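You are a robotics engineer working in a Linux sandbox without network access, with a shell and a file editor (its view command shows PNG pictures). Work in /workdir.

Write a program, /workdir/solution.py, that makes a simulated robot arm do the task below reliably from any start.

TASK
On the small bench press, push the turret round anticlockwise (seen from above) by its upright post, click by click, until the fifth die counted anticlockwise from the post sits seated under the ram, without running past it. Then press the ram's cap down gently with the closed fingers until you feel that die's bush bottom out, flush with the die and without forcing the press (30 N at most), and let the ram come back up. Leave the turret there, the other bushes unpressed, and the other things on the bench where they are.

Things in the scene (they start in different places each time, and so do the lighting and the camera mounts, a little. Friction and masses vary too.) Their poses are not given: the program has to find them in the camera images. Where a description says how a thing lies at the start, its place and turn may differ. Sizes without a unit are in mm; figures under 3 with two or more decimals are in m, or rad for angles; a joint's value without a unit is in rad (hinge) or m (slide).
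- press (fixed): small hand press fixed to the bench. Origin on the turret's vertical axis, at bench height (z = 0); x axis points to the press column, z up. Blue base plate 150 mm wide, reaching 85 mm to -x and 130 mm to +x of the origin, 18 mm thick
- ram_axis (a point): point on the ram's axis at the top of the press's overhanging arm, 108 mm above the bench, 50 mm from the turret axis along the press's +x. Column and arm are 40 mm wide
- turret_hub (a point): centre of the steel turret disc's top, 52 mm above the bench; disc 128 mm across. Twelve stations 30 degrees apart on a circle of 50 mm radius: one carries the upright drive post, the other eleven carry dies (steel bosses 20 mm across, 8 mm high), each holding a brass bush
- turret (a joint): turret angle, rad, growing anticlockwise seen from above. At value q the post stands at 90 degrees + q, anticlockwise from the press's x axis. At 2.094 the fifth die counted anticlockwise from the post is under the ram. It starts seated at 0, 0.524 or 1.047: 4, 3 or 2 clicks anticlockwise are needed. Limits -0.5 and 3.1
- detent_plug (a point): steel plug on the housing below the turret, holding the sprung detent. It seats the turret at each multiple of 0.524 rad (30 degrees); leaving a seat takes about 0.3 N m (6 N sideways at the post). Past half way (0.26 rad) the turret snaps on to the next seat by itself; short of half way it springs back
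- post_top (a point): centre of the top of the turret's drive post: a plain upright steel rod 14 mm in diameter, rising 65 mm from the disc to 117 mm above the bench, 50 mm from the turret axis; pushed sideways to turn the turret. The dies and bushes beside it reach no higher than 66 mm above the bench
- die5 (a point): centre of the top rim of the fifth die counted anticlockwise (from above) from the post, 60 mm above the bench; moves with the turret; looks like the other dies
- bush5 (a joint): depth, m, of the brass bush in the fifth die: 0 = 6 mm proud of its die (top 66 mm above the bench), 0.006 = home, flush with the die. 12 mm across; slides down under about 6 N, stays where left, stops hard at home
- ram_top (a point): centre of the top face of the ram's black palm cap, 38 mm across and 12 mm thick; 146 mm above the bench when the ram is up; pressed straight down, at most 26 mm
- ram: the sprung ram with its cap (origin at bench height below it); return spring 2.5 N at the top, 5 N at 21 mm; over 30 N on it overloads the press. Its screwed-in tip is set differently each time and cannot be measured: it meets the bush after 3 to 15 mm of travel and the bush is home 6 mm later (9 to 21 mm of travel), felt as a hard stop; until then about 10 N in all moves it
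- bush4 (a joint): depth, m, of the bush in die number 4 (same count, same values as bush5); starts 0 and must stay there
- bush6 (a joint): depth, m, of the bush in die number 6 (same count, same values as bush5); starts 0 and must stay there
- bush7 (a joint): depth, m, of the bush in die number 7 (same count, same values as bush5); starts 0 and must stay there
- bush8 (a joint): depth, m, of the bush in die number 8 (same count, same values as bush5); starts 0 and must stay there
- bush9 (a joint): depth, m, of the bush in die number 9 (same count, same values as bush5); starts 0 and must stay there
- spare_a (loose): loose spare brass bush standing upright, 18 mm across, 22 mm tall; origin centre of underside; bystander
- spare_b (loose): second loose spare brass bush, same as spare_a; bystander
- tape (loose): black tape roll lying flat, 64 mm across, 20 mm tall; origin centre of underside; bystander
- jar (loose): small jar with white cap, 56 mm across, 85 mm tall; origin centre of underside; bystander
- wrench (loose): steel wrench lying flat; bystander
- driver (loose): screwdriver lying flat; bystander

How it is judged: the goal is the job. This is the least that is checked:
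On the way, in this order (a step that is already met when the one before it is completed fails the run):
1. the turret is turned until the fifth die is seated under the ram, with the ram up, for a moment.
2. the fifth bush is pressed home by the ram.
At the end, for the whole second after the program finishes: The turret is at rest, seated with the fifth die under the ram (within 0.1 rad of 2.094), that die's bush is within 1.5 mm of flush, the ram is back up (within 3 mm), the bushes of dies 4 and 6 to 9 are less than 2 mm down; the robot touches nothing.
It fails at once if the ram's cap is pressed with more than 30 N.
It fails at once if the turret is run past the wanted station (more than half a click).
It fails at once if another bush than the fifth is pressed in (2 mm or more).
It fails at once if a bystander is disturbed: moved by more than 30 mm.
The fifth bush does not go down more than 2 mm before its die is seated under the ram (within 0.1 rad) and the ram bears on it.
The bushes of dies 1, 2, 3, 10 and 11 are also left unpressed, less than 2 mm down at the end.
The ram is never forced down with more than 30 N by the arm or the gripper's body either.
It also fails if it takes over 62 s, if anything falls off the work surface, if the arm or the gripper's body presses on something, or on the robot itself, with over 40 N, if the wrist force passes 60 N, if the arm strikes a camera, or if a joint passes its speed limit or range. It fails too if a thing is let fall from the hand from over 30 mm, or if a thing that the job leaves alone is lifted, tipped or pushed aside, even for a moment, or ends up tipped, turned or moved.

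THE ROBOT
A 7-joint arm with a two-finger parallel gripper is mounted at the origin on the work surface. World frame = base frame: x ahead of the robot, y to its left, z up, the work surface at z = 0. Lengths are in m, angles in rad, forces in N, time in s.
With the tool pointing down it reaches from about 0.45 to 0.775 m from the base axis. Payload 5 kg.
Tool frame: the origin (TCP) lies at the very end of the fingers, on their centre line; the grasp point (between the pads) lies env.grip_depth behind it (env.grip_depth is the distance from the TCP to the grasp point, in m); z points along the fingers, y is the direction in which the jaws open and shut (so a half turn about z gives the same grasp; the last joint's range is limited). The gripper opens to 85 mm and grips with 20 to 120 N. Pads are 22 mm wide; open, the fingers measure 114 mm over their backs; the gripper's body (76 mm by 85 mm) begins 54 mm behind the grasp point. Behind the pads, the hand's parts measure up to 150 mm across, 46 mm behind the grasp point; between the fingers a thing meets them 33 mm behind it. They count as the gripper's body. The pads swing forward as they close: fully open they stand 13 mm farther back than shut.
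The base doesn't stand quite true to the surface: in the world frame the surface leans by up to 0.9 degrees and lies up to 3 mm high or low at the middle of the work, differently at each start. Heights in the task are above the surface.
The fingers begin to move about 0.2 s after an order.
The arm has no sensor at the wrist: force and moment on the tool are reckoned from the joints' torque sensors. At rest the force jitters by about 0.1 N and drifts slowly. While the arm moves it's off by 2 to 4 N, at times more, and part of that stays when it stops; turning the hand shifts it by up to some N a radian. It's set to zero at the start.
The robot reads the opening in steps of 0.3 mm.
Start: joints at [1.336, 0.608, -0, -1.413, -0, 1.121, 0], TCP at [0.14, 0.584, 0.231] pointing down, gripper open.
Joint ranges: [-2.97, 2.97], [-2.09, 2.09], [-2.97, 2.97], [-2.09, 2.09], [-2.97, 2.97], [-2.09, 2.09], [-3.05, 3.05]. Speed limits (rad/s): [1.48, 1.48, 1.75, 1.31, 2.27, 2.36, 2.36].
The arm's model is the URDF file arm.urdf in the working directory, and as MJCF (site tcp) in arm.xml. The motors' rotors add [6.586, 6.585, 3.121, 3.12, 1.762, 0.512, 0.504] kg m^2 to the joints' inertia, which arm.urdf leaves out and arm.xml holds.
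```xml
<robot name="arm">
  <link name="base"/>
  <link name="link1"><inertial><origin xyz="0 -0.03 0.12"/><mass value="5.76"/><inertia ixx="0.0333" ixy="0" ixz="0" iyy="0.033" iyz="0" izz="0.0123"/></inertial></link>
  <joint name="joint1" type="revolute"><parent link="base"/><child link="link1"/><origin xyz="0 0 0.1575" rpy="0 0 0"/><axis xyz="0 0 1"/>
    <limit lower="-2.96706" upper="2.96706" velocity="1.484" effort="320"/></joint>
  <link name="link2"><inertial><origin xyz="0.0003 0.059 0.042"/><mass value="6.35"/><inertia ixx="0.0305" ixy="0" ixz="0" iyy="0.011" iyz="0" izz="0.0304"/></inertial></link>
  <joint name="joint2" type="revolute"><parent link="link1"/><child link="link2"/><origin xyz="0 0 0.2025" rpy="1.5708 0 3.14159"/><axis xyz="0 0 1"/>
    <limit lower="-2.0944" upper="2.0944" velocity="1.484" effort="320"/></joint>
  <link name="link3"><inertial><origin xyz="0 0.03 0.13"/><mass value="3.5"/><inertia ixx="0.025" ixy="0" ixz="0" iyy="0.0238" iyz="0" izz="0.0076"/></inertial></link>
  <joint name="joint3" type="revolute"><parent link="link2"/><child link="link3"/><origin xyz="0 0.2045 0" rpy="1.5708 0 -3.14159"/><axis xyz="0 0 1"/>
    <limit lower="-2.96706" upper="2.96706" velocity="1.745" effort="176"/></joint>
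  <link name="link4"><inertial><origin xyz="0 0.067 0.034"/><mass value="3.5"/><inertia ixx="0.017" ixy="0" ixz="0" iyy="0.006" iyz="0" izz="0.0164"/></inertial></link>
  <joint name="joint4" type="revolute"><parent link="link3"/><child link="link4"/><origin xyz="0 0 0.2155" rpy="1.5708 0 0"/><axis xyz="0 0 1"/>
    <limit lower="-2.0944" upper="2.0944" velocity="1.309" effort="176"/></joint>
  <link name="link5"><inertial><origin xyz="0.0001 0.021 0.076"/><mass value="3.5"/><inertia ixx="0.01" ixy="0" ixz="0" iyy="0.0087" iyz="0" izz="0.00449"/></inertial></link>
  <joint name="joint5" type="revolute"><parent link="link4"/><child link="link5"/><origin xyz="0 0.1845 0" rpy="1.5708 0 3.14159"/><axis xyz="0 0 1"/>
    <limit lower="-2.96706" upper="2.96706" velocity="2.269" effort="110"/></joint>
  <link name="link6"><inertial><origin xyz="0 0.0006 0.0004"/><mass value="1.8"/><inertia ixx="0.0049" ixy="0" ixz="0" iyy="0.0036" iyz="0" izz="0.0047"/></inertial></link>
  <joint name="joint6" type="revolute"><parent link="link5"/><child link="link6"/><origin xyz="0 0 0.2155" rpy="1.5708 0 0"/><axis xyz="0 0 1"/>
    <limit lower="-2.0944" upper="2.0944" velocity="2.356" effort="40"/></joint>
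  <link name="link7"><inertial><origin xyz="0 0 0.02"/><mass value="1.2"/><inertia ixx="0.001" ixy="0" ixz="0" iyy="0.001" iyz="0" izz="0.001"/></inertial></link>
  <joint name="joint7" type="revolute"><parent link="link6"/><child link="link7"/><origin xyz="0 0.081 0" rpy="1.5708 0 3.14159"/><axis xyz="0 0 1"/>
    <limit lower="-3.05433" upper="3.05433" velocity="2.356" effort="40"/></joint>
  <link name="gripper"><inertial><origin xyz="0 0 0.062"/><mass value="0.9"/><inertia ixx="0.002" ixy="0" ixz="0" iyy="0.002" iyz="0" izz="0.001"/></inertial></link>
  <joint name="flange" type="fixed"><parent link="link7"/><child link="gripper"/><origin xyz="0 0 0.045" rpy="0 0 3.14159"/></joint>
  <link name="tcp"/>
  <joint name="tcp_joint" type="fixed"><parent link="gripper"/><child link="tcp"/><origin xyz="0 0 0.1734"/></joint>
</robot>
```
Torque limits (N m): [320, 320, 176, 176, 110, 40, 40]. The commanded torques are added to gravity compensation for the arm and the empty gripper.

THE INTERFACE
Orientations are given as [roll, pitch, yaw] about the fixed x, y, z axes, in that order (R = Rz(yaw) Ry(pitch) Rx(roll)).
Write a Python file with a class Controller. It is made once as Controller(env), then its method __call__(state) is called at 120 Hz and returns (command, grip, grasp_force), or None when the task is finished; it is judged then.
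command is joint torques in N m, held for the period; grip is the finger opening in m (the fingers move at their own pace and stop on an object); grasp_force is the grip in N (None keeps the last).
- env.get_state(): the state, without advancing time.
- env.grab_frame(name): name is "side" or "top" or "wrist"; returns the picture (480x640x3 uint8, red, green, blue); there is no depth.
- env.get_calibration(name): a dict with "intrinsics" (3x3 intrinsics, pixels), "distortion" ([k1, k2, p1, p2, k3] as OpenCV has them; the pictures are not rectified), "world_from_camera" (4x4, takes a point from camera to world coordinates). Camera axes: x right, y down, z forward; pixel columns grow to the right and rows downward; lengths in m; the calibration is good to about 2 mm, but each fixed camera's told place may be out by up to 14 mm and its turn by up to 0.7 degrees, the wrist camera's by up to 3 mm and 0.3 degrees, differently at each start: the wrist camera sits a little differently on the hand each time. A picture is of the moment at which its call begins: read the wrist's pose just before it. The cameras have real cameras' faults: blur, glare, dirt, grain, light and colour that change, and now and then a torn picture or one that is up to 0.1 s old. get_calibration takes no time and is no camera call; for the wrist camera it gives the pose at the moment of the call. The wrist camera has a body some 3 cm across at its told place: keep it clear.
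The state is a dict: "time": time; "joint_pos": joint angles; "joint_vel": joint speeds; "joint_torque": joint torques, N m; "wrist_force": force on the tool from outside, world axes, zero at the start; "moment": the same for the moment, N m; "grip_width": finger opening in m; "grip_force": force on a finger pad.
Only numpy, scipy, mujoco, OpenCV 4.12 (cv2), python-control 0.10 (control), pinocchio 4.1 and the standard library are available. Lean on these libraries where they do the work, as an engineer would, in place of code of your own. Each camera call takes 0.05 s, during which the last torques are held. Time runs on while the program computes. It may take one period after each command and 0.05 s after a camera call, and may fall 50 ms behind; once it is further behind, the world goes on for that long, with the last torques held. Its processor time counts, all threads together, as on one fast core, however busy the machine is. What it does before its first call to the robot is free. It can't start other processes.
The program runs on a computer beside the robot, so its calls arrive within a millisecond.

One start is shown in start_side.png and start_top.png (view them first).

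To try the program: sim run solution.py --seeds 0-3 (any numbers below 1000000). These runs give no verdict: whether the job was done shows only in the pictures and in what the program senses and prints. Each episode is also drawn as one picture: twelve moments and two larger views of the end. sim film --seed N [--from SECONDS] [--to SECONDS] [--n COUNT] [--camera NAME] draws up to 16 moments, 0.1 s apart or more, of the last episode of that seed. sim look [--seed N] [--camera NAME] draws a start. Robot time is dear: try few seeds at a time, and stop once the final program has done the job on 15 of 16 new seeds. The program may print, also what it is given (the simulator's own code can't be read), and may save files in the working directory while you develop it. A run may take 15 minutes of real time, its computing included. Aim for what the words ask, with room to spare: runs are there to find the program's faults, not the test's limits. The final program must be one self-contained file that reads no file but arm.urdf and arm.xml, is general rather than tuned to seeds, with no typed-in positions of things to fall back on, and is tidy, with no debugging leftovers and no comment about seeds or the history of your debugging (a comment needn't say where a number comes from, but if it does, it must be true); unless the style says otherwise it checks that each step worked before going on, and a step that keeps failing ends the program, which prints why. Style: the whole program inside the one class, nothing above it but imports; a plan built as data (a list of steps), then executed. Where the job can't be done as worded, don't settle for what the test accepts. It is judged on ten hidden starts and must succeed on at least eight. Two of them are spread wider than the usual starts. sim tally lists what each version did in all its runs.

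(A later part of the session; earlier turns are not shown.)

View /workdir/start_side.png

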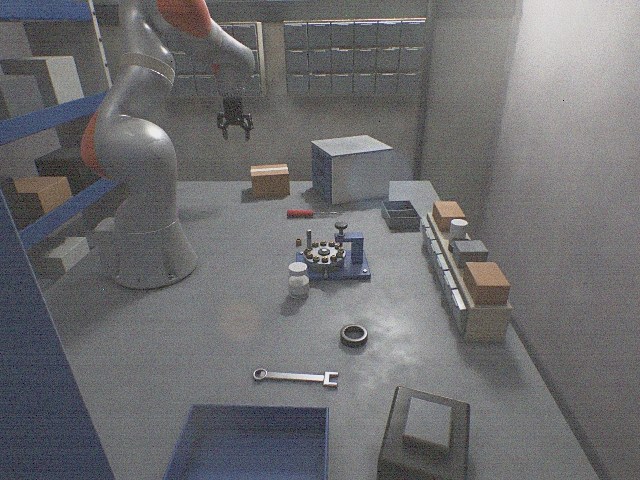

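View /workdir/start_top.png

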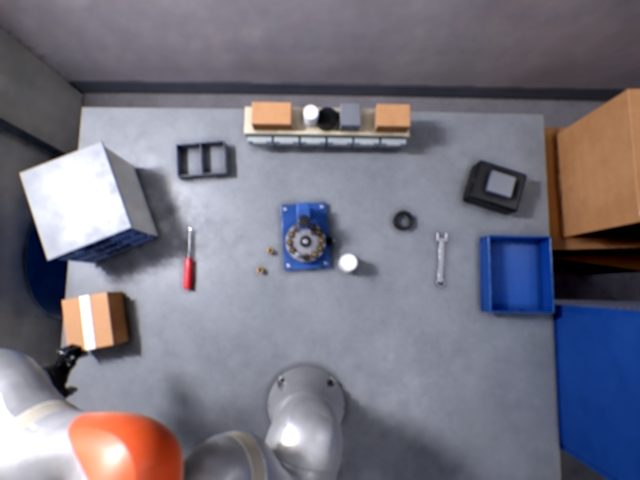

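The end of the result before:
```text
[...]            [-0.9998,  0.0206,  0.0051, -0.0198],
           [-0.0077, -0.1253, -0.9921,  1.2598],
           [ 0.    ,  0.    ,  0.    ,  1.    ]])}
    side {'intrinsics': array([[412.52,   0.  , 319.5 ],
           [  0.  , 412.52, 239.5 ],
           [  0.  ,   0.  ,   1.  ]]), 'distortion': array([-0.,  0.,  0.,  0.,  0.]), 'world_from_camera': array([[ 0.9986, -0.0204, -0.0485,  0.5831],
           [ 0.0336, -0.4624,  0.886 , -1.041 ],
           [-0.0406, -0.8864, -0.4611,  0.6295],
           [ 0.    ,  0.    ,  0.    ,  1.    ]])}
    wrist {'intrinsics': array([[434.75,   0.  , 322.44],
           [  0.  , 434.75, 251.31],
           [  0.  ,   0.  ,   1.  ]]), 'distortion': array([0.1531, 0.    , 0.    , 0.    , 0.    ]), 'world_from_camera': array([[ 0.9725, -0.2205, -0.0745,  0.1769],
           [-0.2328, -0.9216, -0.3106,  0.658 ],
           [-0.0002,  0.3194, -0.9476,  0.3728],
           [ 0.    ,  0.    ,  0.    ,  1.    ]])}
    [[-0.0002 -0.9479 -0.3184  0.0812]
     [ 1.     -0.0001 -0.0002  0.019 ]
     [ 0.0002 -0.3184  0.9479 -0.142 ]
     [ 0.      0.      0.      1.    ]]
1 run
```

```bash
cd /workdir; cat > dev/p1.py <<'E'
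import cv2, mujoco, numpy as np, pickle, time
from scipy.spatial.transform import Rotation
class Controller:
    DT=1/120
    def __init__(self, env):
        self.env=env
        self.model=mujoco.MjModel.from_xml_path('arm.xml'); self.data=mujoco.MjData(self.model)
        self.state=env.get_state(); self.q=self.state['joint_pos'].copy(); self.dq=np.zeros(7); self.ddq=np.zeros(7)
        self.grip=0.0; self.rec=[]; self.log=[]
        self.run=self.main()
    def __call__(self, state):
        self.state=state
        try: next(self.run)
        except StopIteration:
            pickle.dump((self.rec,self.log),open(f'data/a_{self.tag}.pkl','wb')); return None
        self.fk(state['joint_pos']); M=np.zeros((7,7)); mujoco.mj_crb(self.model,self.data); mujoco.mj_fullM(self.model,M,self.data.qM)
        tau=M@(self.ddq+500*(self.q-state['joint_pos'])+40*(self.dq-state['joint_vel']))
        self.log.append(np.r_[state['time'],self.q,state['joint_pos'],state['joint_vel'],tau,state['wrist_force']])
        return tau,self.grip,40.
    def fk(self,q):
        self.data.qpos[:]=q; mujoco.mj_kinematics(self.model,self.data); mujoco.mj_comPos(self.model,self.data)
        return self.data.site_xpos[0].copy(), self.data.site_xmat[0].reshape(3,3).copy()
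    def ik(self,p,yaw,q):
        c,s=np.cos(yaw),np.sin(yaw); R=np.array([[c,s,0],[s,-c,0],[0,0,-1]]); q=q.copy(); J=np.zeros((6,7)); f=[0,1,3,4,5,6]
        for _ in range(30):
            pp,RR=self.fk(q); e=np.r_[p-pp,cv2.Rodrigues(R@RR.T)[0].ravel()]
            if np.abs(e).max()<1e-7: break
            mujoco.mj_jacSite(self.model,self.data,J[:3],J[3:],0)
            d=np.linalg.solve(J[:,f],e); q[f]+=d*min(1,0.3/np.abs(d).max())
        return q
    def goto(self,q1):
        q0=self.q.copy(); T=max(0.5,(1.875*np.abs(q1-q0)/np.array([1.48,1.48,1.75,1.31,2.27,2.36,2.36])/0.6).max()); t0=self.state['time']
        while (u:=(self.state['time']-t0)/T)<1:
            self.q=q0+(q1-q0)*(10*u**3-15*u**4+6*u**5); self.dq=(q1-q0)*30*u*u*(1-u)**2/T; self.ddq=(q1-q0)*60*u*(1-u)*(1-2*u)/T/T
            yield
        self.q=q1; self.dq=np.zeros(7); self.ddq=np.zeros(7)
        for _ in range(36): yield
    def snap(self,n,k):
        for _ in range(k):
            c=self.env.get_calibration(n); im=self.env.grab_frame(n); self.rec.append((n,im,c,self.state['joint_pos'].copy()))
            for _ in range(6): yield
    def ortho(self,im,c,x0,y0,nx,ny,res,z):
        X,Y=np.meshgrid(x0+res*np.arange(nx),y0+res*np.arange(ny)); T=c['world_from_camera']
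        P=(np.stack([X,Y,np.full_like(X,z)],-1)-T[:3,3])@T[:3,:3]
        uv=cv2.projectPoints(P.reshape(-1,3),np.zeros(3),np.zeros(3),c['intrinsics'],c['distortion'])[0].reshape(ny,nx,2).astype(np.float32)
        return cv2.remap(im,uv,None,cv2.INTER_LINEAR)
    def main(self):
        yield from self.snap('top',3)
        _,im,c,_=self.rec[0]; im=np.median([r[1] for r in self.rec],0).astype(np.float32)
        res=.005; o=self.ortho(cv2.GaussianBlur(im,(0,0),1),c,.2,-.65,160,260,res,.025)
        b=(o[...,2]-o[...,0])/(o[...,2]+o[...,0]+20)
        g=np.arange(-34,35)*res; X,Y=np.meshgrid(g,g); best=(-1,)
        for a in np.radians(np.arange(-180,180,5)):
            u=X*np.cos(a)+Y*np.sin(a); v=-X*np.sin(a)+Y*np.cos(a)
            t=((u>-.085)&(u<.13)&(abs(v)<.075)&(np.hypot(u,v)>.066)).astype(np.float32)
            _,s,_,l=cv2.minMaxLoc(cv2.matchTemplate(b,t,cv2.TM_CCOEFF_NORMED))
            best=max(best,(s,.2+(l[0]+34)*res,-.65+(l[1]+34)*res,a))
        print(best,self.env.get_state()['time']); _,x,y,a=best; self.tag=f'{x:.3f}_{y:.3f}'; self.rec.append(('guess',best,None,None))
        yield
        br=np.arctan2(y,x)
        for yaw in [br,br-1.57,br+1.57]:
            p=np.array([x-.045*np.cos(yaw)-.019*np.sin(yaw),y-.045*np.sin(yaw)+.019*np.cos(yaw),.2])
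            q=self.ik(p,yaw,self.q); yield from self.goto(q)
            print(np.round(q,2),np.round(self.fk(self.state['joint_pos'])[0]-p,4),self.state['wrist_force'])
            yield from self.snap('wrist',3)
E
sim run dev/p1.py --seeds 1-2; sim run dev/p1.py --seeds 5-8; ls data pics
```

```text
seed 1: stopped at 0.05 s: the program stopped with an error, or used up its computing time (0.05 s)
  peaks (forces smoothed over 0.04 s; joint_speed as a share of its limit): {'wrist_N': 0.01, 'joint_speed': 0.0}
  printed:
    Traceback (most recent call last):
      File "/workdir/dev/p1.py", line 16, in __call__
        self.fk(state['joint_pos']); M=np.zeros((7,7)); mujoco.mj_crb(self.model,self.data); mujoco.mj_fullM(self.model,M,self.data.qM)
                                                                                             ~~~~~~~~~~~~~~~^^^^^^^^^^^^^^^^^^^^^^^^^^^
    TypeError: mj_fullM(): incompatible function arguments. The following argument types are supported:
        1. (m: mujoco._structs.MjModel, d: mujoco._structs.MjData, dst: typing.Annotated[numpy.typing.NDArray[numpy.float64], "[m, n]", "flags.writeable", "flags.c_contiguous"]) -> None
    
    Invoked with: <mujoco._structs.MjModel object at 0x7f6f26dbb3f0>, array([[0., 0., 0., 0., 0., 0., 0.],
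           [0., 0., 0., 0., 0., 0., 0.],
           [0., 0., 0., 0., 0., 0., 0.],
           [0., 0., 0., 0., 0., 0., 0.],
           [0., 0., 0., 0., 0., 0., 0.],
           [0., 0., 0., 0., 0., 0., 0.],
           [0., 0., 0., 0., 0., 0., 0.]]), array([0., 0., 0., 0., 0., 0., 0., 0., 0., 0., 0., 0., 0., 0., 0., 0., 0.,
           0., 0., 0., 0., 0., 0., 0., 0., 0., 0., 0.])
seed 2: stopped at 0.05 s: the program stopped with an error, or used up its computing time (0.05 s)
  peaks (forces smoothed over 0.04 s; joint_speed as a share of its limit): {'wrist_N': 0.02, 'joint_speed': 0.0}
  printed:
    Traceback (most recent call last):
      File "/workdir/dev/p1.py", line 16, in __call__
        self.fk(state['joint_pos']); M=np.zeros((7,7)); mujoco.mj_crb(self.model,self.data); mujoco.mj_fullM(self.model,M,self.data.qM)
                                                                                             ~~~~~~~~~~~~~~~^^^^^^^^^^^^^^^^^^^^^^^^^^^
    TypeError: mj_fullM(): incompatible function arguments. The following argument types are supported:
        1. (m: mujoco._structs.MjModel, d: mujoco._structs.MjData, dst: typing.Annotated[numpy.typing.NDArray[numpy.float64], "[m, n]", "flags.writeable", "flags.c_contiguous"]) -> None
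    
    Invoked with: <mujoco._structs.MjModel object at 0x7f3cea1ca4f0>, array([[0., 0., 0., 0., 0., 0., 0.],
           [0., 0., 0., 0., 0., 0., 0.],
           [0., 0., 0., 0., 0., 0., 0.],
           [0., 0., 0., 0., 0., 0., 0.],
           [0., 0., 0., 0., 0., 0., 0.],
           [0., 0., 0., 0., 0., 0., 0.],
           [0., 0., 0., 0., 0., 0., 0.]]), array([0., 0., 0., 0., 0., 0., 0., 0., 0., 0., 0., 0., 0., 0., 0., 0., 0.,
           0., 0., 0., 0., 0., 0., 0., 0., 0., 0., 0.])
2 run
seed 5: stopped at 0.05 s: the program stopped with an error, or used up its computing time (0.05 s)
  peaks (forces smoothed over 0.04 s; joint_speed as a share of its limit): {'wrist_N': 0.02, 'joint_speed': 0.0}
  printed:
    Traceback (most recent call last):
      File "/workdir/dev/p1.py", line 16, in __call__
        self.fk(state['joint_pos']); M=np.zeros((7,7)); mujoco.mj_crb(self.model,self.data); mujoco.mj_fullM(self.model,M,self.data.qM)
                                                                                             ~~~~~~~~~~~~~~~^^^^^^^^^^^^^^^^^^^^^^^^^^^
    TypeError: mj_fullM(): incompatible function arguments. The following argument types are supported:
        1. (m: mujoco._structs.MjModel, d: mujoco._structs.MjData, dst: typing.Annotated[numpy.typing.NDArray[numpy.float64], "[m, n]", "flags.writeable", "flags.c_contiguous"]) -> None
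    
    Invoked with: <mujoco._structs.MjModel object at 0x7f2362f1c2f0>, array([[0., 0., 0., 0., 0., 0., 0.],
           [0., 0., 0., 0., 0., 0., 0.],
           [0., 0., 0., 0., 0., 0., 0.],
           [0., 0., 0., 0., 0., 0., 0.],
           [0., 0., 0., 0., 0., 0., 0.],
           [0., 0., 0., 0., 0., 0., 0.],
           [0., 0., 0., 0., 0., 0., 0.]]), array([0., 0., 0., 0., 0., 0., 0., 0., 0., 0., 0., 0., 0., 0., 0., 0., 0.,
           0., 0., 0., 0., 0., 0., 0., 0., 0., 0., 0.])
seed 6: stopped at 0.05 s: the program stopped with an error, or used up its computing time (0.05 s)
  peaks (forces smoothed over 0.04 s; joint_speed as a share of its limit): {'wrist_N': 0.01, 'joint_speed': 0.0}
  printed:
    Traceback (most recent call last):
      File "/workdir/dev/p1.py", line 16, in __call__
        self.fk(state['joint_pos']); M=np.zeros((7,7)); mujoco.mj_crb(self.model,self.data); mujoco.mj_fullM(self.model,M,self.data.qM)
                                                                                             ~~~~~~~~~~~~~~~^^^^^^^^^^^^^^^^^^^^^^^^^^^
    TypeError: mj_fullM(): incompatible function arguments. The following argument types are supported:
        1. (m: mujoco._structs.MjModel, d: mujoco._structs.MjData, dst: typing.Annotated[numpy.typing.NDArray[numpy.float64], "[m, n]", "flags.writeable", "flags.c_contiguous"]) -> None
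    
    Invoked with: <mujoco._structs.MjModel object at 0x7f4b279b1030>, array([[0., 0., 0., 0., 0., 0., 0.],
           [0., 0., 0., 0., 0., 0., 0.],
           [0., 0., 0., 0., 0., 0., 0.],
           [0., 0., 0., 0., 0., 0., 0.],
           [0., 0., 0., 0., 0., 0., 0.],
           [0., 0., 0., 0., 0., 0., 0.],
           [0., 0., 0., 0., 0., 0., 0.]]), array([0., 0., 0., 0., 0., 0., 0., 0., 0., 0., 0., 0., 0., 0., 0., 0., 0.,
           0., 0., 0., 0., 0., 0., 0., 0., 0., 0., 0.])
seed 7: stopped at 0.05 s: the program stopped with an error, or used up its computing time (0.05 s)
  peaks (forces smoothed over 0.04 s; joint_speed as a share of its limit): {'wrist_N': 0.01, 'joint_speed': 0.0}
  printed:
    Traceback (most recent call last):
      File "/workdir/dev/p1.py", line 16, in __call__
        self.fk(state['joint_pos']); M=np.zeros((7,7)); mujoco.mj_crb(self.model,self.data); mujoco.mj_fullM(self.model,M,self.data.qM)
                                                                                             ~~~~~~~~~~~~~~~^^^^^^^^^^^^^^^^^^^^^^^^^^^
    TypeError: mj_fullM(): incompatible function arguments. The following argument types are supported:
        1. (m: mujoco._structs.MjModel, d: mujoco._structs.MjData, dst: typing.Annotated[numpy.typing.NDArray[numpy.float64], "[m, n]", "flags.writeable", "flags.c_contiguous"]) -> None
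    
    Invoked with: <mujoco._structs.MjModel object at 0x7f581dfbd2f0>, array([[0., 0., 0., 0., 0., 0., 0.],
           [0., 0., 0., 0., 0., 0., 0.],
           [0., 0., 0., 0., 0., 0., 0.],
           [0., 0., 0., 0., 0., 0., 0.],
           [0., 0., 0., 0., 0., 0., 0.],
           [0., 0., 0., 0., 0., 0., 0.],
           [0., 0., 0., 0., 0., 0., 0.]]), array([0., 0., 0., 0., 0., 0., 0., 0., 0., 0., 0., 0., 0., 0., 0., 0., 0.,
           0., 0., 0., 0., 0., 0., 0., 0., 0., 0., 0.])
seed 8: stopped at 0.05 s: the program stopped with an error, or used up its computing time (0.05 s)
  peaks (forces smoothed over 0.04 s; joint_speed as a share of its limit): {'wrist_N': 0.01, 'joint_speed': 0.0}
  printed:
    Traceback (most recent call last):
      File "/workdir/dev/p1.py", line 16, in __call__
        self.fk(state['joint_pos']); M=np.zeros((7,7)); mujoco.mj_crb(self.model,self.data); mujoco.mj_fullM(self.model,M,self.data.qM)
                                                                                             ~~~~~~~~~~~~~~~^^^^^^^^^^^^^^^^^^^^^^^^^^^
    TypeError: mj_fullM(): incompatible function arguments. The following argument types are supported:
        1. (m: mujoco._structs.MjModel, d: mujoco._structs.MjData, dst: typing.Annotated[numpy.typing.NDArray[numpy.float64], "[m, n]", "flags.writeable", "flags.c_contiguous"]) -> None
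    
    Invoked with: <mujoco._structs.MjModel object at 0x7f7f35d9d670>, array([[0., 0., 0., 0., 0., 0., 0.],
           [0., 0., 0., 0., 0., 0., 0.],
           [0., 0., 0., 0., 0., 0., 0.],
           [0., 0., 0., 0., 0., 0., 0.],
           [0., 0., 0., 0., 0., 0., 0.],
           [0., 0., 0., 0., 0., 0., 0.],
           [0., 0., 0., 0., 0., 0., 0.]]), array([0., 0., 0., 0., 0., 0., 0., 0., 0., 0., 0., 0., 0., 0., 0., 0., 0.,
           0., 0., 0., 0., 0., 0., 0., 0., 0., 0., 0.])
4 run
data:

pics:
look_1.png
look_2.png
look_3.png
look_4.png
look_5.png
look_6.png
look_7.png
look_8.png
look_9.png
```

```bash
cd /workdir; sed -i 's/mujoco.mj_crb(self.model,self.data); mujoco.mj_fullM(self.model,M,self.data.qM)/mujoco.mj_makeM(self.model,self.data); mujoco.mj_fullM(self.model,self.data,M)/' dev/p1.py
python3 -c "
import mujoco,numpy as np
m=mujoco.MjModel.from_xml_path('arm.xml');d=mujoco.MjData(m);mujoco.mj_kinematics(m,d);mujoco.mj_comPos(m,d);mujoco.mj_makeM(m,d);M=np.zeros((7,7));mujoco.mj_fullM(m,d,M);print(np.diag(M))" && sim run dev/p1.py --seeds 2
```

```text
[ 6.66211594 12.67603089  3.15242998  4.30725799  1.77163382  0.56375145
  0.506     ]
seed 2: ran (12.94 s, 0.1 s of it while the program computed)
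  peaks (forces smoothed over 0.04 s; joint_speed as a share of its limit): {'wrist_N': 1.18, 'joint_speed': 0.6}
  printed:
    (0.8664565682411194, 0.52, -0.040000000000000036, np.float64(-0.3490658503988659)) 0.4
    [-0.04  0.4   0.   -1.84 -0.    0.9   0.04] [ 0. -0.  0.] [-1.10725097 -2.4283471   0.24078208]
    [ 0.01  0.53  0.   -1.64 -0.    0.98  1.65] [ 0. -0.  0.] [-3.70110741  0.54295607  1.26419605]
    [-0.17  0.45  0.   -1.76 -0.    0.93 -1.66] [-0.  0. -0.] [ 0.96974198 -1.22461501 -0.6952652 ]
seed 2 drawn, picture: /workdir/pics/film_8_2.png
1 run
```

```bash
cd /workdir; sim run dev/p1.py --seeds 5-8; ls data; cat > dev/mont.py <<'E'
import pickle,glob,cv2,numpy as np
rows=[]
for f in sorted(glob.glob('data/a_*.pkl')):
    rec,log=pickle.load(open(f,'rb')); w=[r for r in rec if r[0]=='wrist']
    rows.append(np.hstack([w[i][1][:400,:,::-1] for i in (0,3,6)]))
cv2.imwrite('m.png',np.vstack(rows[:3]));cv2.imwrite('m2.png',np.vstack(rows[3:]))
E
python3 dev/mont.py
```

View /workdir/m.png

View /workdir/m2.png

```text
seed 5: ran (12.25 s, 0.14 s of it while the program computed)
  peaks (forces smoothed over 0.04 s; joint_speed as a share of its limit): {'wrist_N': 1.56, 'joint_speed': 0.6}
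  printed:
    (0.8133066296577454, 0.54, 0.14500000000000002, np.float64(-0.2617993877991494)) 0.4417
    [ 0.3   0.47  0.   -1.73 -0.    0.94  0.04] [0. 0. 0.] [ 3.176791   -1.47681253  1.00936091]
    [ 0.34  0.6   0.   -1.51 -0.    1.03  1.65] [-0.  0. -0.] [ 4.34282843 -5.18805548  0.95639614]
    [ 0.18  0.53  0.   -1.64 -0.    0.98 -1.65] [ 0. -0.  0.] [ 0.9695569  -1.13346085 -0.86584258]
seed 6: ran (12.49 s, 0.09 s of it while the program computed)
  peaks (forces smoothed over 0.04 s; joint_speed as a share of its limit): {'wrist_N': 1.38, 'joint_speed': 0.6}
  printed:
    (0.8651492595672607, 0.56, 0.06999999999999995, np.float64(-0.08726646259971647)) 0.3917
    [ 0.16  0.48  0.   -1.71 -0.    0.95  0.04] [ 0. -0.  0.] [ 2.39046612 -4.10458469  0.48318461]
    [ 0.2   0.61  0.   -1.5  -0.    1.03  1.65] [-0. -0. -0.] [-3.71769563 -8.42699647  1.34619566]
    [ 0.04  0.54  0.   -1.62 -0.    0.98 -1.65] [0. 0. 0.] [-3.12117741  1.25427194  1.14761534]
seed 7: ran (12.47 s, 0.08 s of it while the program computed)
  peaks (forces smoothed over 0.04 s; joint_speed as a share of its limit): {'wrist_N': 1.41, 'joint_speed': 0.6}
  printed:
    (0.8644272089004517, 0.49, 0.06999999999999995, np.float64(-0.6981317007977318)) 0.3833
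    [ 0.18  0.35  0.   -1.92 -0.    0.88  0.04] [ 0. -0.  0.] [ 0.21745583 -1.17922267  0.76937137]
    [ 0.23  0.47  0.   -1.72 -0.    0.95  1.66] [-0.  0. -0.] [-4.48571995 -2.95552713 -0.3589742 ]
    [ 0.05  0.4   0.   -1.84 -0.    0.9  -1.66] [0. 0. 0.] [-0.73991934  1.60439319 -0.56637932]
seed 8: ran (12.12 s, 0.07 s of it while the program computed)
  peaks (forces smoothed over 0.04 s; joint_speed as a share of its limit): {'wrist_N': 1.62, 'joint_speed': 0.6}
  printed:
    (0.8379635810852051, 0.52, 0.16000000000000003, np.float64(0.6981317007977318)) 0.375
    [ 0.34  0.44  0.   -1.77 -0.    0.93  0.04] [0. 0. 0.] [-1.62716071  6.43691908 -0.44083327]
    [ 0.38  0.57  0.   -1.56 -0.    1.01  1.65] [-0.  0. -0.] [ 4.21896803 11.40297929  0.76150354]
    [ 0.21  0.5   0.   -1.69 -0.    0.96 -1.66] [-0.  0. -0.] [ 2.45798742  0.55603211 -0.01392831]
seed 5 drawn, picture: /workdir/pics/film_12_5.png
seed 6 drawn, picture: /workdir/pics/film_12_6.png
seed 7 drawn, picture: /workdir/pics/film_12_7.png
seed 8 drawn, picture: /workdir/pics/film_12_8.png
4 run
a_0.490_0.070.pkl
a_0.520_-0.040.pkl
a_0.520_0.160.pkl
a_0.540_0.145.pkl
a_0.560_0.070.pkl
```

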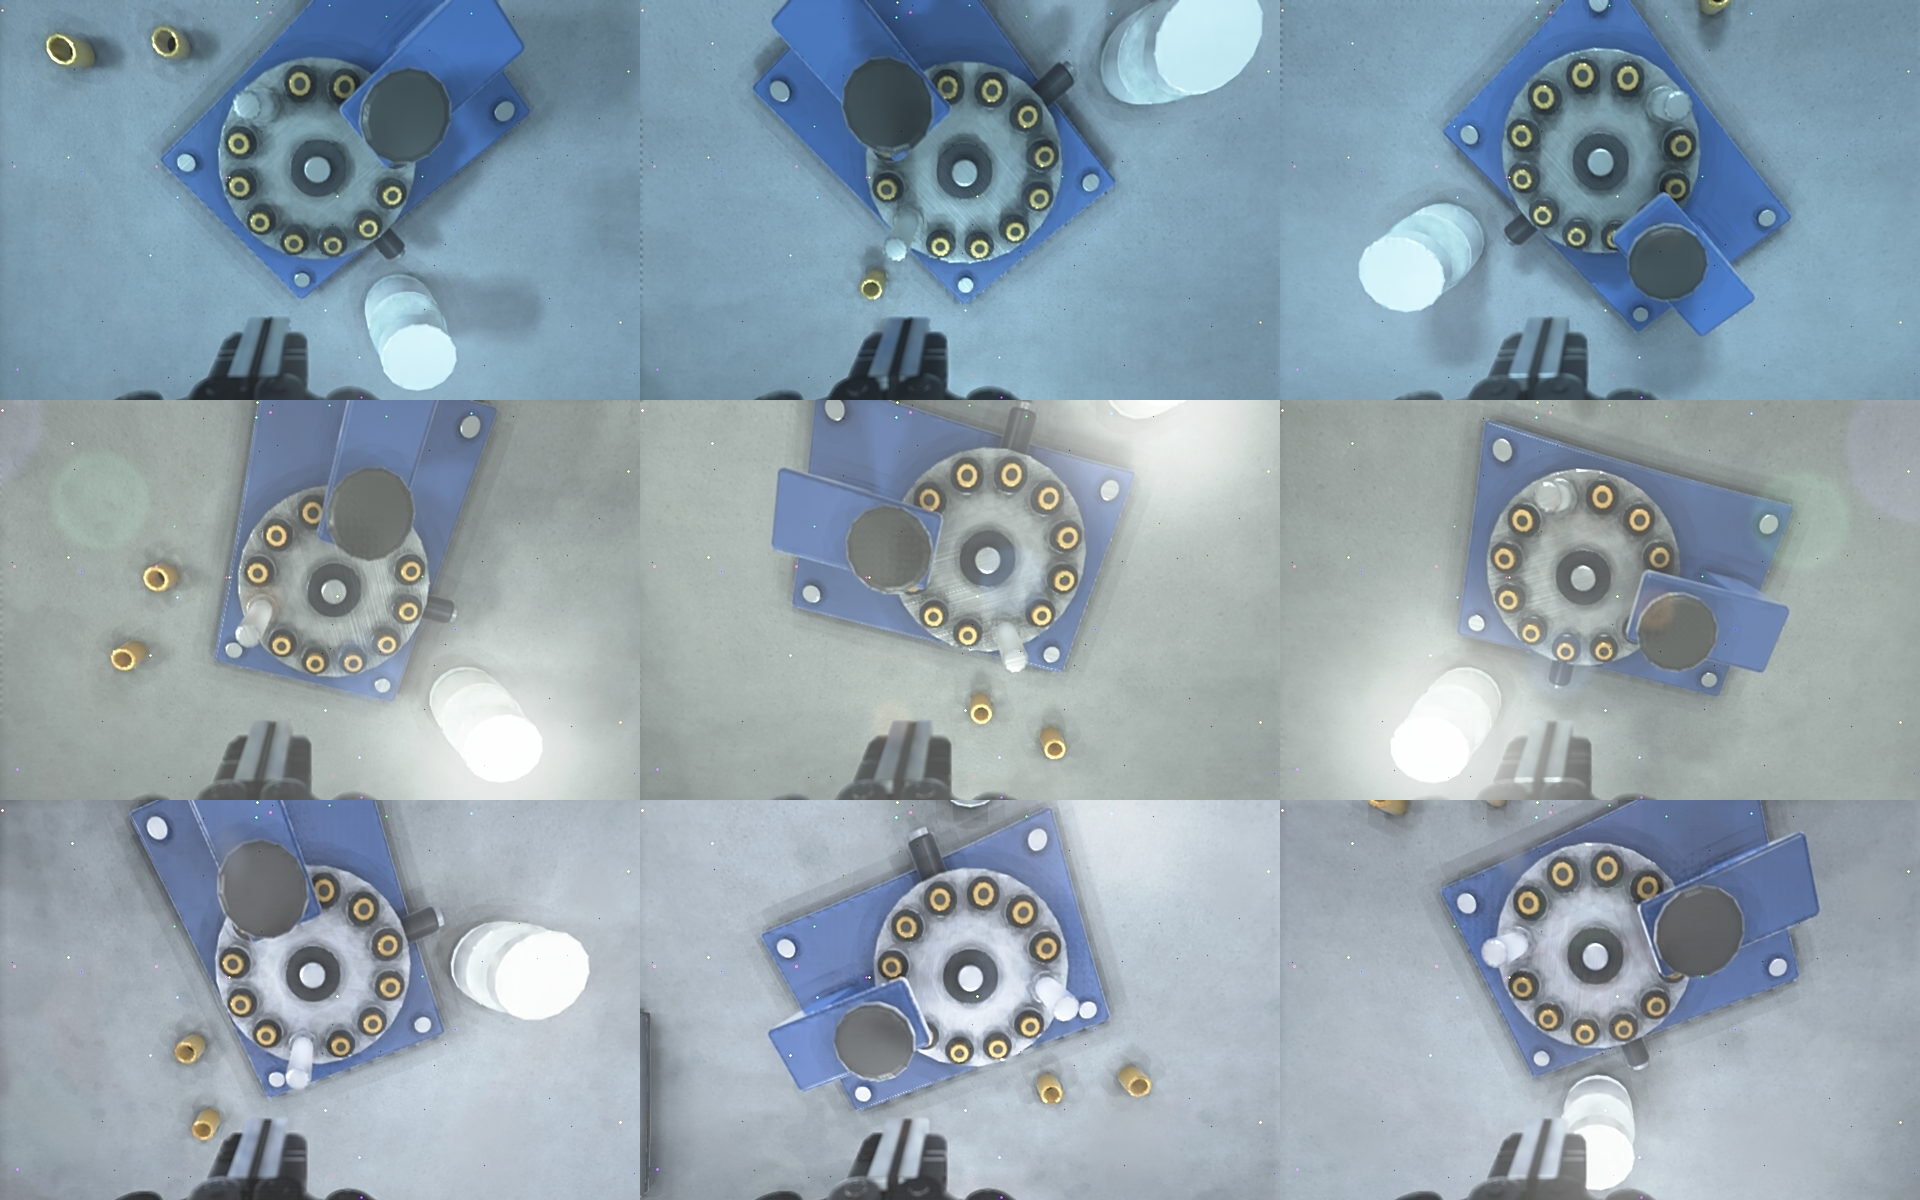

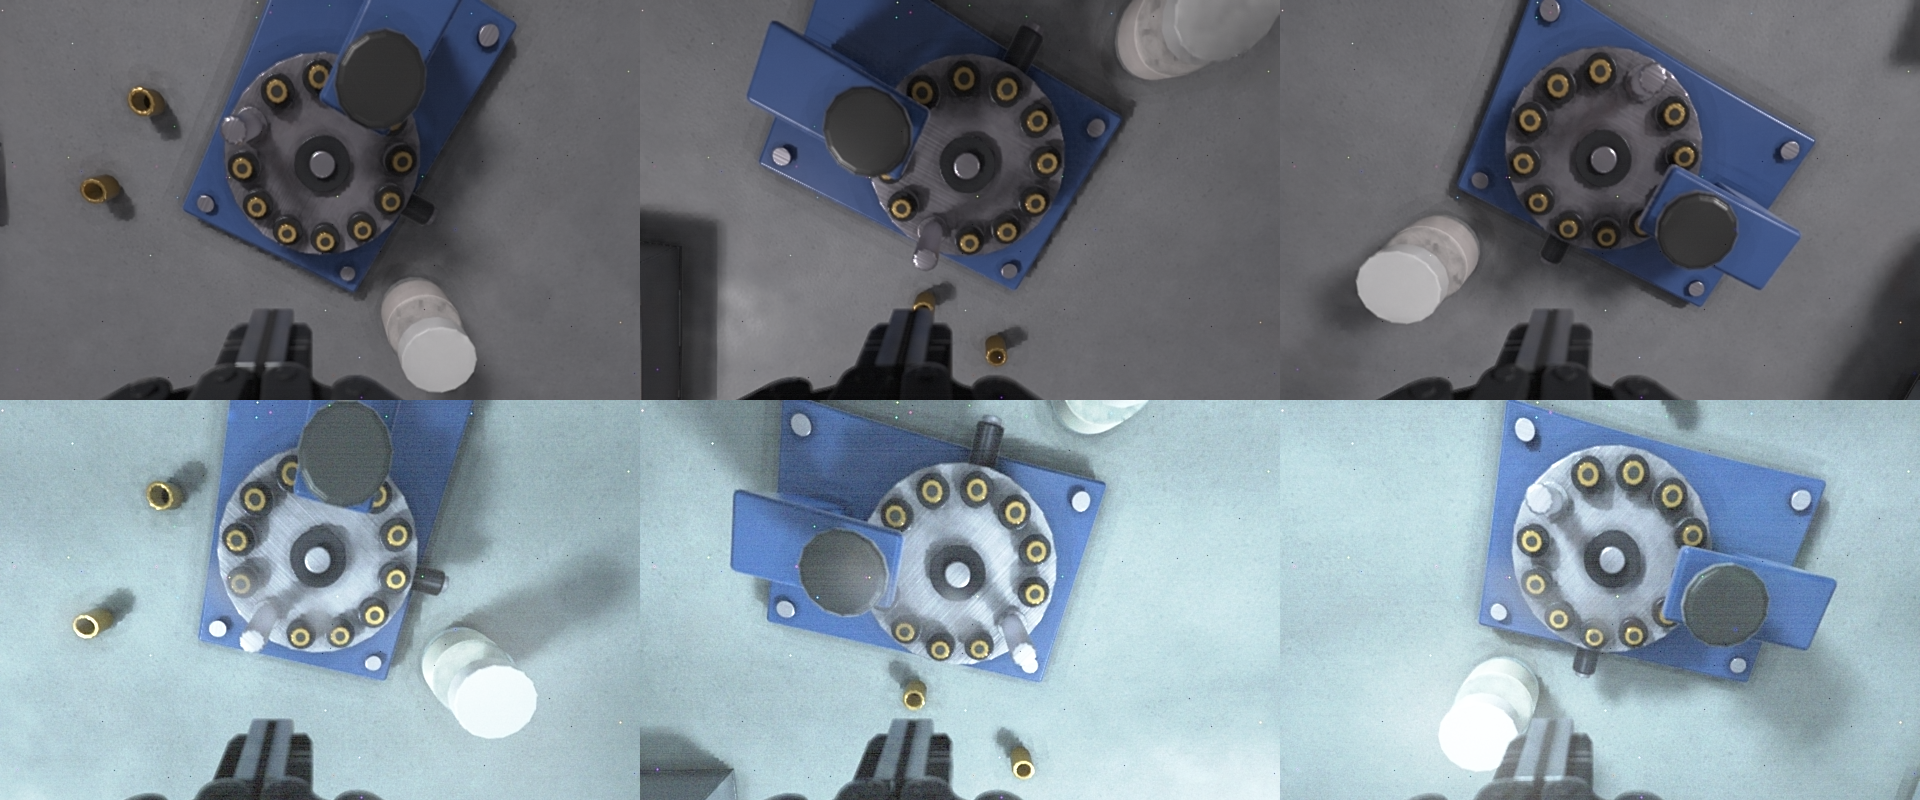

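```bash
cd /workdir; cat > solution.py <<'E'
import cv2
import mujoco
import numpy as np
from scipy.integrate import cumulative_trapezoid
from scipy.interpolate import CubicSpline
from scipy.optimize import least_squares


class Controller:
    """Indexes the press's turret click by click, then presses the fifth bush home.

    The job is a list of steps. Each step is a generator that yields once per control
    period, checks its own result and raises Failed if that is wrong. A hand pose is
    (x, y, z, yaw) of the TCP with the fingers down. Stations are the twelve places round
    the turret axis, numbered anticlockwise from the one under the ram.
    """

    class Failed(Exception):
        """A step did not work."""

    # The press. Heights are above the bench.
    PLATE_X = (-0.085, 0.130)
    PLATE_HALF_WIDTH = 0.075
    PLATE_TOP = 0.018
    DISC_RADIUS = 0.064
    STATION_RADIUS = 0.050
    CLICK = np.pi / 6
    BUSH_RADIUS = 0.006
    BORE_RADIUS = 0.003
    BUSH_TOP = 0.066
    POST_RADIUS = 0.007
    POST_TOP = 0.117
    CAP_TOP = 0.146
    RAM_TRAVEL = (0.009, 0.021)   # least and most travel to the hard stop
    FIRST_STATION = 3             # the post's station at turret angle 0
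    GOAL_STATION = 7              # the post's station with the fifth die under the ram

    # The arm.
    PERIOD = 1 / 120
    KP, KD = 500.0, 40.0          # joint servo, per unit inertia
    JOINT_SPEED = 0.6 * np.array([1.48, 1.48, 1.75, 1.31, 2.27, 2.36, 2.36])
    IK_JOINTS = [0, 1, 3, 4, 5, 6]  # the third joint stays where it starts
    MIN_WRIST_RADIUS = 0.43       # nearer to the base the elbow runs out of range
    WRIST_TO_TCP = 0.2994
    MAX_TWIST = 2.7               # of the hand, from pointing away from the base
    GRIP_FORCE = 60.0
    FINGER_BACK = 0.007           # from the TCP to the back of a closed fingertip

    # The job.
    CLEAR_HEIGHT = 0.20           # of the TCP, for looking and travelling
    VIEW_OFFSET = 0.030           # of the camera from the turret axis, to fit the turret in
    POST_OVERLAP = 0.013          # of the fingertips below the post's top
    POST_GAP = 0.011              # between fingertip and post on the way down
    PUSH_ANGLE = 0.41             # well past half a click, short of the next seat
    BUMP_FORCE = 10.0
    JAM_FORCE = 22.0
    CAP_GAP = 0.008
    PRESS_SPEED = 0.005
    PRESS_FORCE = 18.0
    ATTEMPTS = 3
    TIME_LIMIT = 58.0

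    def __init__(self, env):
        cv2.setNumThreads(1)
        self.model = mujoco.MjModel.from_xml_path("arm.xml")
        self.data = mujoco.MjData(self.model)
        self.env = env
        self.state = env.get_state()
        self.hold(self.state["joint_pos"].copy())

        position, rotation = self.forward(self.q_ref)
        camera = env.get_calibration("wrist")["world_from_camera"][:3, 3]
        self.camera_in_hand = rotation.T @ (camera - position)

        self.hub = None           # turret axis, (x, y)
        self.heading = None       # direction of the press's x axis
        self.bench = 0.0          # height of the bench at the press
        self.post = None          # station at which the post was last seen

        self.plan = [
            ("find the press", self.find_press, ()),
            ("measure the turret", self.measure_turret, ()),
            *[(f"click the post on to station {station}", self.click_to, (station,))
              for station in range(self.FIRST_STATION + 1, self.GOAL_STATION + 1)],
            ("press the bush home", self.press_bush, ()),
            ("check the turret", self.check_turret, ()),
        ]
        self.job = self.execute()

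    def __call__(self, state):
        self.state = state
        try:
            next(self.job)
        except StopIteration:
            return None
        return self.servo(), 0.0, self.GRIP_FORCE

    def execute(self):
        """Run the plan. A failed step is tried again from a clear height."""
        for name, step, arguments in self.plan:
            for attempt in range(1, self.ATTEMPTS + 1):
                try:
                    yield from step(*arguments)
                    break
                except self.Failed as reason:
                    print(f"Could not {name} (attempt {attempt}): {reason}.")
                    yield from self.rise()
                    if attempt == self.ATTEMPTS or self.state["time"] > self.TIME_LIMIT:
                        print(f"Giving up: could not {name}.")
                        return
        print("Done: the fifth die is under the ram and its bush is home.")

    # ------------------------------------------------------------------ steps

    def find_press(self):
        """Get the press's rough place and heading from the top camera."""
        self.hub, self.heading = self.match_plate(*(yield from self.photograph("top")))

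    def measure_turret(self):
        """Measure the turret with the hand turned both ways, so mounting errors cancel."""
        views = []
        for twist in (np.pi / 2, -np.pi / 2):
            views.append((yield from self.look(self.bearing(self.hub) + twist)))
        places, posts = zip(*views)
        if posts[0] != posts[1] or np.linalg.norm(places[0][:3] - places[1][:3]) > 0.016:
            raise self.Failed("the two views of the turret disagree")
        x, y, bush_top, self.heading = np.mean(places, axis=0)
        self.hub, self.bench, self.post = np.array([x, y]), bush_top - self.BUSH_TOP, posts[0]

    def click_to(self, station):
        """Push the post on by one click, unless it has been seen at that station already."""
        if self.post is None:
            _, self.post = yield from self.look(self.hand_pose()[3])
        if self.post > self.GOAL_STATION:
            raise self.Failed("the turret stands past the wanted station")
        if self.post >= station:
            return
        angle = self.heading + self.post * self.CLICK
        self.post = None

        # The jaws' axis follows the post's path, so the flat back of a finger pushes.
        middle = self.push_pose(angle + self.PUSH_ANGLE / 2, 0.0, np.pi)
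        turn = np.pi if abs(self.twist(middle)) + self.PUSH_ANGLE < self.MAX_TWIST else 0.0
        behind = self.push_pose(angle, self.POST_GAP, turn)
        yield from self.move_to(self.at_height(behind, self.CLEAR_HEIGHT - 0.03))
        if (yield from self.move_to(behind, speed=0.07, stop=self.force_guard(self.BUMP_FORCE))):
            raise self.Failed("the fingers met something on the way down")

        lead_in = [self.push_pose(angle, gap, turn) for gap in np.linspace(self.POST_GAP, 0, 6)]
        arc = [self.push_pose(angle + a, 0.0, turn) for a in np.linspace(0, self.PUSH_ANGLE, 11)]
        if (yield from self.follow(lead_in + arc[1:], 0.02, self.force_guard(self.JAM_FORCE))):
            raise self.Failed("the turret is jammed")
        yield from self.wait(0.2)

        yield from self.rise()
        _, self.post = yield from self.look(self.hand_pose()[3])
        if self.post != station:
            raise self.Failed(f"the post stands at station {self.post}")

    def press_bush(self):
        """Press the cap slowly down to the hard stop, then let the ram come back up."""
        x, y = self.hub + self.STATION_RADIUS * self.direction(self.heading)
        above = np.array([x, y, self.bench + self.CAP_TOP + self.CAP_GAP, self.hand_pose()[3]])
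        yield from self.move_to(self.at_height(above, self.CLEAR_HEIGHT - 0.02))
        yield from self.move_to(above, speed=0.05)
        yield from self.wait(0.2)
        zero = self.state["wrist_force"][2]
        bottom = self.at_height(above, self.CAP_TOP - 0.032)
        yield from self.move_to(bottom, self.PRESS_SPEED,
                                lambda: self.state["wrist_force"][2] - zero > self.PRESS_FORCE)
        yield from self.wait(0.5)
        yield from self.move_to(above, speed=0.015)
        yield from self.rise()

    def check_turret(self):
        """Look once more, which also leaves the hand clear of everything."""
        _, self.post = yield from self.look(self.hand_pose()[3])
        if self.post != self.GOAL_STATION:
            raise self.Failed(f"the post stands at station {self.post}")

    # --------------------------------------------------------------- geometry

    @staticmethod
    def direction(angle):
        return np.stack([np.cos(angle), np.sin(angle)], axis=-1)

    @staticmethod
    def bearing(point):
        return np.arctan2(point[1], point[0])

    @staticmethod
    def wrap(angle, period=2 * np.pi):
        return (angle + period / 2) % period - period / 2

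    def twist(self, pose):
        """The hand's yaw from pointing away from the base: what the last joint supplies."""
        return self.wrap(pose[3] - self.bearing(pose))

    def at_height(self, pose, height):
        return np.array([pose[0], pose[1], self.bench + height, pose[3]])

    def push_pose(self, angle, gap, turn):
        """Hand pose with the fingertips a gap behind a post standing at this world angle."""
        post = self.hub + self.STATION_RADIUS * self.direction(angle)
        back = self.POST_RADIUS + self.FINGER_BACK + gap
        x, y = post - back * self.direction(angle + np.pi / 2)
        return np.array([x, y, self.bench + self.POST_TOP - self.POST_OVERLAP, angle + turn])

    # ----------------------------------------------------------------- vision

    def photograph(self, camera):
        """Median of three pictures taken at rest, which rejects a torn one, and calibration."""
        yield from self.wait(0.15)
        frames = []
        for _ in range(3):
            calibration = self.env.get_calibration(camera)
            frames.append(self.env.grab_frame(camera))
            yield
            yield from self.wait(0.04)
        a, b, c = frames
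        return np.maximum(np.minimum(a, b), np.minimum(np.maximum(a, b), c)), calibration

    def look(self, yaw):
        """View the turret from above. Returns (x, y, bush top, heading) and the post's station."""
        ahead, aside = self.camera_in_hand[:2]
        x, y = (self.hub - (ahead - self.VIEW_OFFSET) * self.direction(yaw)
                - aside * self.direction(yaw - np.pi / 2))
        yield from self.move_to(np.array([x, y, self.bench + self.CLEAR_HEIGHT, yaw]))
        view = self.fit_turret(*(yield from self.photograph("wrist")))
        yield
        return view

    @staticmethod
    def plan_view(image, calibration, corner, size, pixel):
        """Resample a picture on to the level plane through corner; columns are x, rows y."""
        pose = calibration["world_from_camera"]
        plane = np.column_stack([[pixel, 0, 0], [0, pixel, 0], corner - pose[:3, 3]])
        maps = cv2.initUndistortRectifyMap(
            calibration["intrinsics"], calibration["distortion"],
            np.linalg.inv(pose[:3, :3].T @ plane), np.eye(3), size, cv2.CV_32FC1)
        return cv2.remap(image, *maps, cv2.INTER_LINEAR,
                         borderMode=cv2.BORDER_REPLICATE).astype(np.float32)

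    def match_plate(self, image, calibration):
        """Find the blue base plate, less the turret disc, in the area ahead of the robot."""
        pixel, half = 0.005, 34
        corner = np.array([0.15, -0.70, self.PLATE_TOP])
        view = self.plan_view(cv2.GaussianBlur(image, (0, 0), 1.0), calibration,
                              corner, (170, 280), pixel)
        red, blue = view[..., 0], view[..., 2]
        blueness = (blue - red) / (blue + red + 20)
        gx, gy = np.meshgrid(*[pixel * np.arange(-half, half + 1)] * 2)
        matches = []
        for heading in np.radians(np.arange(-180, 180, 3)):
            u = gx * np.cos(heading) + gy * np.sin(heading)
            v = gy * np.cos(heading) - gx * np.sin(heading)
            inside = np.minimum.reduce([u - self.PLATE_X[0], self.PLATE_X[1] - u,
                                        self.PLATE_HALF_WIDTH - np.abs(v),
                                        np.hypot(u, v) - self.DISC_RADIUS])
            template = np.clip(inside / pixel + 0.5, 0, 1).astype(np.float32)
            _, score, _, place = cv2.minMaxLoc(
                cv2.matchTemplate(blueness, template, cv2.TM_CCOEFF_NORMED))
            matches.append((score, place, heading))
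        score, place, heading = max(matches)
        if score < 0.6:
            raise self.Failed("no blue base plate in the top camera's picture")
        return corner[:2] + pixel * (np.array(place) + half), heading

    def find_bushes(self, image, calibration):
        """Centres of the brass rings on the station circle, and that circle's rough centre."""
        pixel, half, size = 0.0005, 17, 440
        corner = np.append(self.hub - pixel * size / 2, self.bench + self.BUSH_TOP)
        view = self.plan_view(cv2.medianBlur(image, 3), calibration, corner, (size, size), pixel)
        brass = cv2.GaussianBlur(view @ np.float32([0.7, 0.5, -1.0]), (0, 0), 1.0)
        radius = np.hypot(*np.meshgrid(*[pixel * np.arange(-half, half + 1)] * 2))
        ring = ((radius > self.BORE_RADIUS) & (radius < self.BUSH_RADIUS)).astype(np.float32)
        score = cv2.matchTemplate(brass, cv2.GaussianBlur(ring, (0, 0), 1.5), cv2.TM_CCOEFF_NORMED)
        rows, columns = np.nonzero((score > 0.55) & (score == cv2.dilate(score, np.ones((21, 21)))))
        rings = corner[:2] + pixel * (np.column_stack([columns, rows]) + half)

        offsets = np.stack(np.meshgrid(*[np.arange(-0.045, 0.045, 0.001)] * 2), axis=-1)
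        centres = self.hub + offsets.reshape(-1, 2)
        misfit = np.abs(np.linalg.norm(rings - centres[:, None], axis=2) - self.STATION_RADIUS)
        best = np.argmin(np.minimum(misfit, 0.004).sum(axis=1))
        return rings[misfit[best] < 0.003], centres[best]

    def fit_turret(self, image, calibration):
        """Fit the stations to the bushes; the post is at the one open station without a bush."""
        bushes, centre = self.find_bushes(image, calibration)
        if len(bushes) < 6:
            raise self.Failed(f"only {len(bushes)} bushes are in sight")
        angles = np.arctan2(*(bushes - centre).T[::-1])
        phase = np.angle(np.exp(12j * angles).sum()) / 12
        heading = self.heading + self.wrap(phase - self.heading, self.CLICK)
        stations = np.round((angles - heading) / self.CLICK).astype(int) % 12
        camera = calibration["world_from_camera"][:3, 3]
        height = self.bench + self.BUSH_TOP

        def residuals(place):
            seen = camera[:2] + (bushes - camera[:2]) * (place[2] - camera[2]) / (height - camera[2])
            model = place[:2] + self.STATION_RADIUS * self.direction(place[3] + stations * self.CLICK)
            return (seen - model).ravel()

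        fit = least_squares(residuals, [*centre, height, heading], loss="cauchy", f_scale=0.0005,
                            x_scale=[1, 1, 5, 20], gtol=1e-12)
        if np.median(np.abs(fit.fun)) > 0.001:
            raise self.Failed("the bushes do not fit the turret")
        if abs(fit.x[3] - self.heading) > 0.35 * self.CLICK:
            raise self.Failed("the turret is not seated")
        gaps = set(range(self.FIRST_STATION, self.GOAL_STATION + 2)) - set(stations)
        if len(gaps) != 1:
            raise self.Failed(f"cannot tell the post from the dies, gaps at {sorted(gaps)}")
        return fit.x, gaps.pop()

    # ----------------------------------------------------------------- motion

    def forward(self, q):
        self.data.qpos[:] = q
        mujoco.mj_kinematics(self.model, self.data)
        mujoco.mj_comPos(self.model, self.data)
        tcp = self.data.site("tcp")
        return tcp.xpos.copy(), tcp.xmat.reshape(3, 3).copy()

    def hand_pose(self):
        """The commanded hand pose."""
        position, rotation = self.forward(self.q_ref)
        return np.append(position, self.bearing(rotation[:, 0]))

    def inverse(self, pose, q):
        """Joint angles for a hand pose, starting from q. Close to the base the hand leans."""
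        c, s = self.direction(pose[3])
        lean = max(0.0, self.MIN_WRIST_RADIUS - np.hypot(*pose[:2])) / self.WRIST_TO_TCP
        lean_axis = np.append(self.direction(self.bearing(pose) + np.pi / 2), 0.0)
        goal = cv2.Rodrigues(lean * lean_axis)[0] @ np.array([[c, s, 0], [s, -c, 0], [0, 0, -1]])
        q, jacobian = q.copy(), np.zeros((6, 7))
        for _ in range(20):
            position, rotation = self.forward(q)
            error = np.append(pose[:3] - position, cv2.Rodrigues(goal @ rotation.T)[0])
            if np.abs(error).max() < 2e-5:
                if np.all(np.abs(q) < self.model.jnt_range[:, 1] - 0.02):
                    return q
                break
            mujoco.mj_jacSite(self.model, self.data, jacobian[:3], jacobian[3:], 0)
            q[self.IK_JOINTS] += np.linalg.solve(jacobian[:, self.IK_JOINTS], error)
        raise self.Failed("it is out of the arm's reach")

    def servo(self):
        """Computed torque; gravity is compensated by the robot."""
        q, dq = self.state["joint_pos"], self.state["joint_vel"]
        self.forward(q)
        mujoco.mj_makeM(self.model, self.data)
        torque = np.zeros(7)
        mujoco.mj_mulM(self.model, self.data, torque,
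                       self.ddq_ref + self.KP * (self.q_ref - q) + self.KD * (self.dq_ref - dq))
        return torque

    def hold(self, q):
        self.q_ref, self.dq_ref, self.ddq_ref = q, np.zeros(7), np.zeros(7)

    def wait(self, seconds):
        end = self.state["time"] + seconds
        while self.state["time"] < end:
            yield

    def force_guard(self, limit):
        """A stop condition: the force on the hand has changed by more than the limit."""
        zero = self.state["wrist_force"].copy()
        return lambda: np.linalg.norm(self.state["wrist_force"] - zero) > limit

    def follow(self, poses, speed, stop=None):
        """Move through evenly spaced poses. Returns True if stop() ended the move early."""
        joints = [self.q_ref]
        for pose in poses[1:]:
            joints.append(self.inverse(pose, joints[-1]))
        path = CubicSpline(np.linspace(0, 1, len(joints)), joints)
        length = np.linalg.norm(np.diff(np.array(poses)[:, :3], axis=0), axis=1).sum()
        cruise = max(length / speed, (np.abs(path(path.x, 1)) / self.JOINT_SPEED).max(), 0.1)
        ramp = min(cruise, 0.45)
        times = np.arange(0, cruise + ramp + self.PERIOD, self.PERIOD)
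        rate = np.sin(np.pi / 2 * np.minimum(np.minimum(times, times[-1] - times) / ramp, 1)) ** 2
        progress = cumulative_trapezoid(rate, initial=0)
        q = path(progress / progress[-1])
        dq = np.gradient(q, self.PERIOD, axis=0)
        ddq = np.gradient(dq, self.PERIOD, axis=0)

        yield
        start = self.state["time"]
        while (i := round((self.state["time"] - start) / self.PERIOD)) < len(times):
            if stop is not None and stop():
                self.hold(self.q_ref)
                return True
            self.q_ref, self.dq_ref, self.ddq_ref = q[i], dq[i], ddq[i]
            yield
        self.hold(q[-1])
        return False

    def move_to(self, goal, speed=0.35, stop=None):
        """Move the hand to a pose, evenly in radius, bearing, height and twist."""
        ends = [(np.hypot(*pose[:2]), self.bearing(pose), pose[2], self.twist(pose))
                for pose in (self.hand_pose(), goal)]
        poses = [np.array([*radius * self.direction(bearing), z, bearing + twist])
                 for radius, bearing, z, twist in np.linspace(*ends, 13)]
        return (yield from self.follow(poses, speed, stop))

    def rise(self):
        """Lift the hand straight up until it clears the press."""
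        clear = self.at_height(self.hand_pose(), self.CLEAR_HEIGHT - 0.02)
        if self.hand_pose()[2] < clear[2]:
            yield from self.move_to(clear, speed=0.15)
E
cat > dev/off.py <<'E'
import pickle,glob,cv2,numpy as np,time,sys
sys.path.insert(0,'.')
from solution import Controller
np.set_printoptions(precision=4,suppress=True)
c=Controller.__new__(Controller); cv2.setNumThreads(1)
for f in sorted(glob.glob('data/a_*.pkl')):
    rec,log=pickle.load(open(f,'rb')); w=[r for r in rec if r[0]=='wrist']
    t=time.time(); c.hub,c.heading=c.match_plate(rec[0][1],rec[0][2]); c.bench=0; print(f,c.hub,c.heading,time.time()-t)
    for i in (0,3,6):
        im=np.median([x[1] for x in w[i:i+3]],0).astype(np.uint8)
        t=time.time()
        try: print('  ',c.fit_turret(im,w[i][2]),round(time.time()-t,3),len(c.find_bushes(im,w[i][2])[0]))
        except Exception as e: print('  ',repr(e))
E
python3 dev/off.py
```

```text
data/a_0.490_0.070.pkl [0.49 0.07] -0.7330382858376184 0.17025208473205566
   (array([ 0.4871,  0.0732,  0.0678, -0.6994]), 3) 0.019 9
   (array([ 0.4886,  0.0741,  0.0687, -0.7041]), 3) 0.014 9
   (array([ 0.4883,  0.0718,  0.068 , -0.7041]), 3) 0.014 9
data/a_0.520_-0.040.pkl [ 0.52  -0.045] -0.3141592653589793 0.1408402919769287
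   (array([ 0.5022, -0.0458,  0.0635, -0.3278]), 4) 0.015 9
   (array([ 0.5042, -0.0415,  0.0641, -0.3298]), 4) 0.016 9
   (array([ 0.5065, -0.0478,  0.0637, -0.3299]), 4) 0.017 9
data/a_0.520_0.160.pkl [0.52 0.16] 0.6806784082777885 0.11551570892333984
   Failed('cannot tell the post from the dies, gaps at []')
   Failed('cannot tell the post from the dies, gaps at []')
   (array([0.5138, 0.1634, 0.0645, 0.6772]), 5) 0.018 9
data/a_0.540_0.145.pkl [0.54  0.145] -0.2617993877991494 0.14103150367736816
   (array([ 0.5402,  0.1457,  0.0655, -0.2197]), 3) 0.015 9
   (array([ 0.5375,  0.1451,  0.0648, -0.2251]), 3) 0.015 9
   (array([ 0.5396,  0.1483,  0.0645, -0.2224]), 3) 0.014 9
data/a_0.560_0.070.pkl [0.56 0.07] -0.10471975511965978 0.1132354736328125
   (array([ 0.5631,  0.0737,  0.0691, -0.1058]), 5) 0.015 8
   (array([ 0.5627,  0.0758,  0.0691, -0.1077]), 5) 0.015 9
   (array([ 0.5652,  0.0741,  0.0692, -0.1062]), 5) 0.015 9
```

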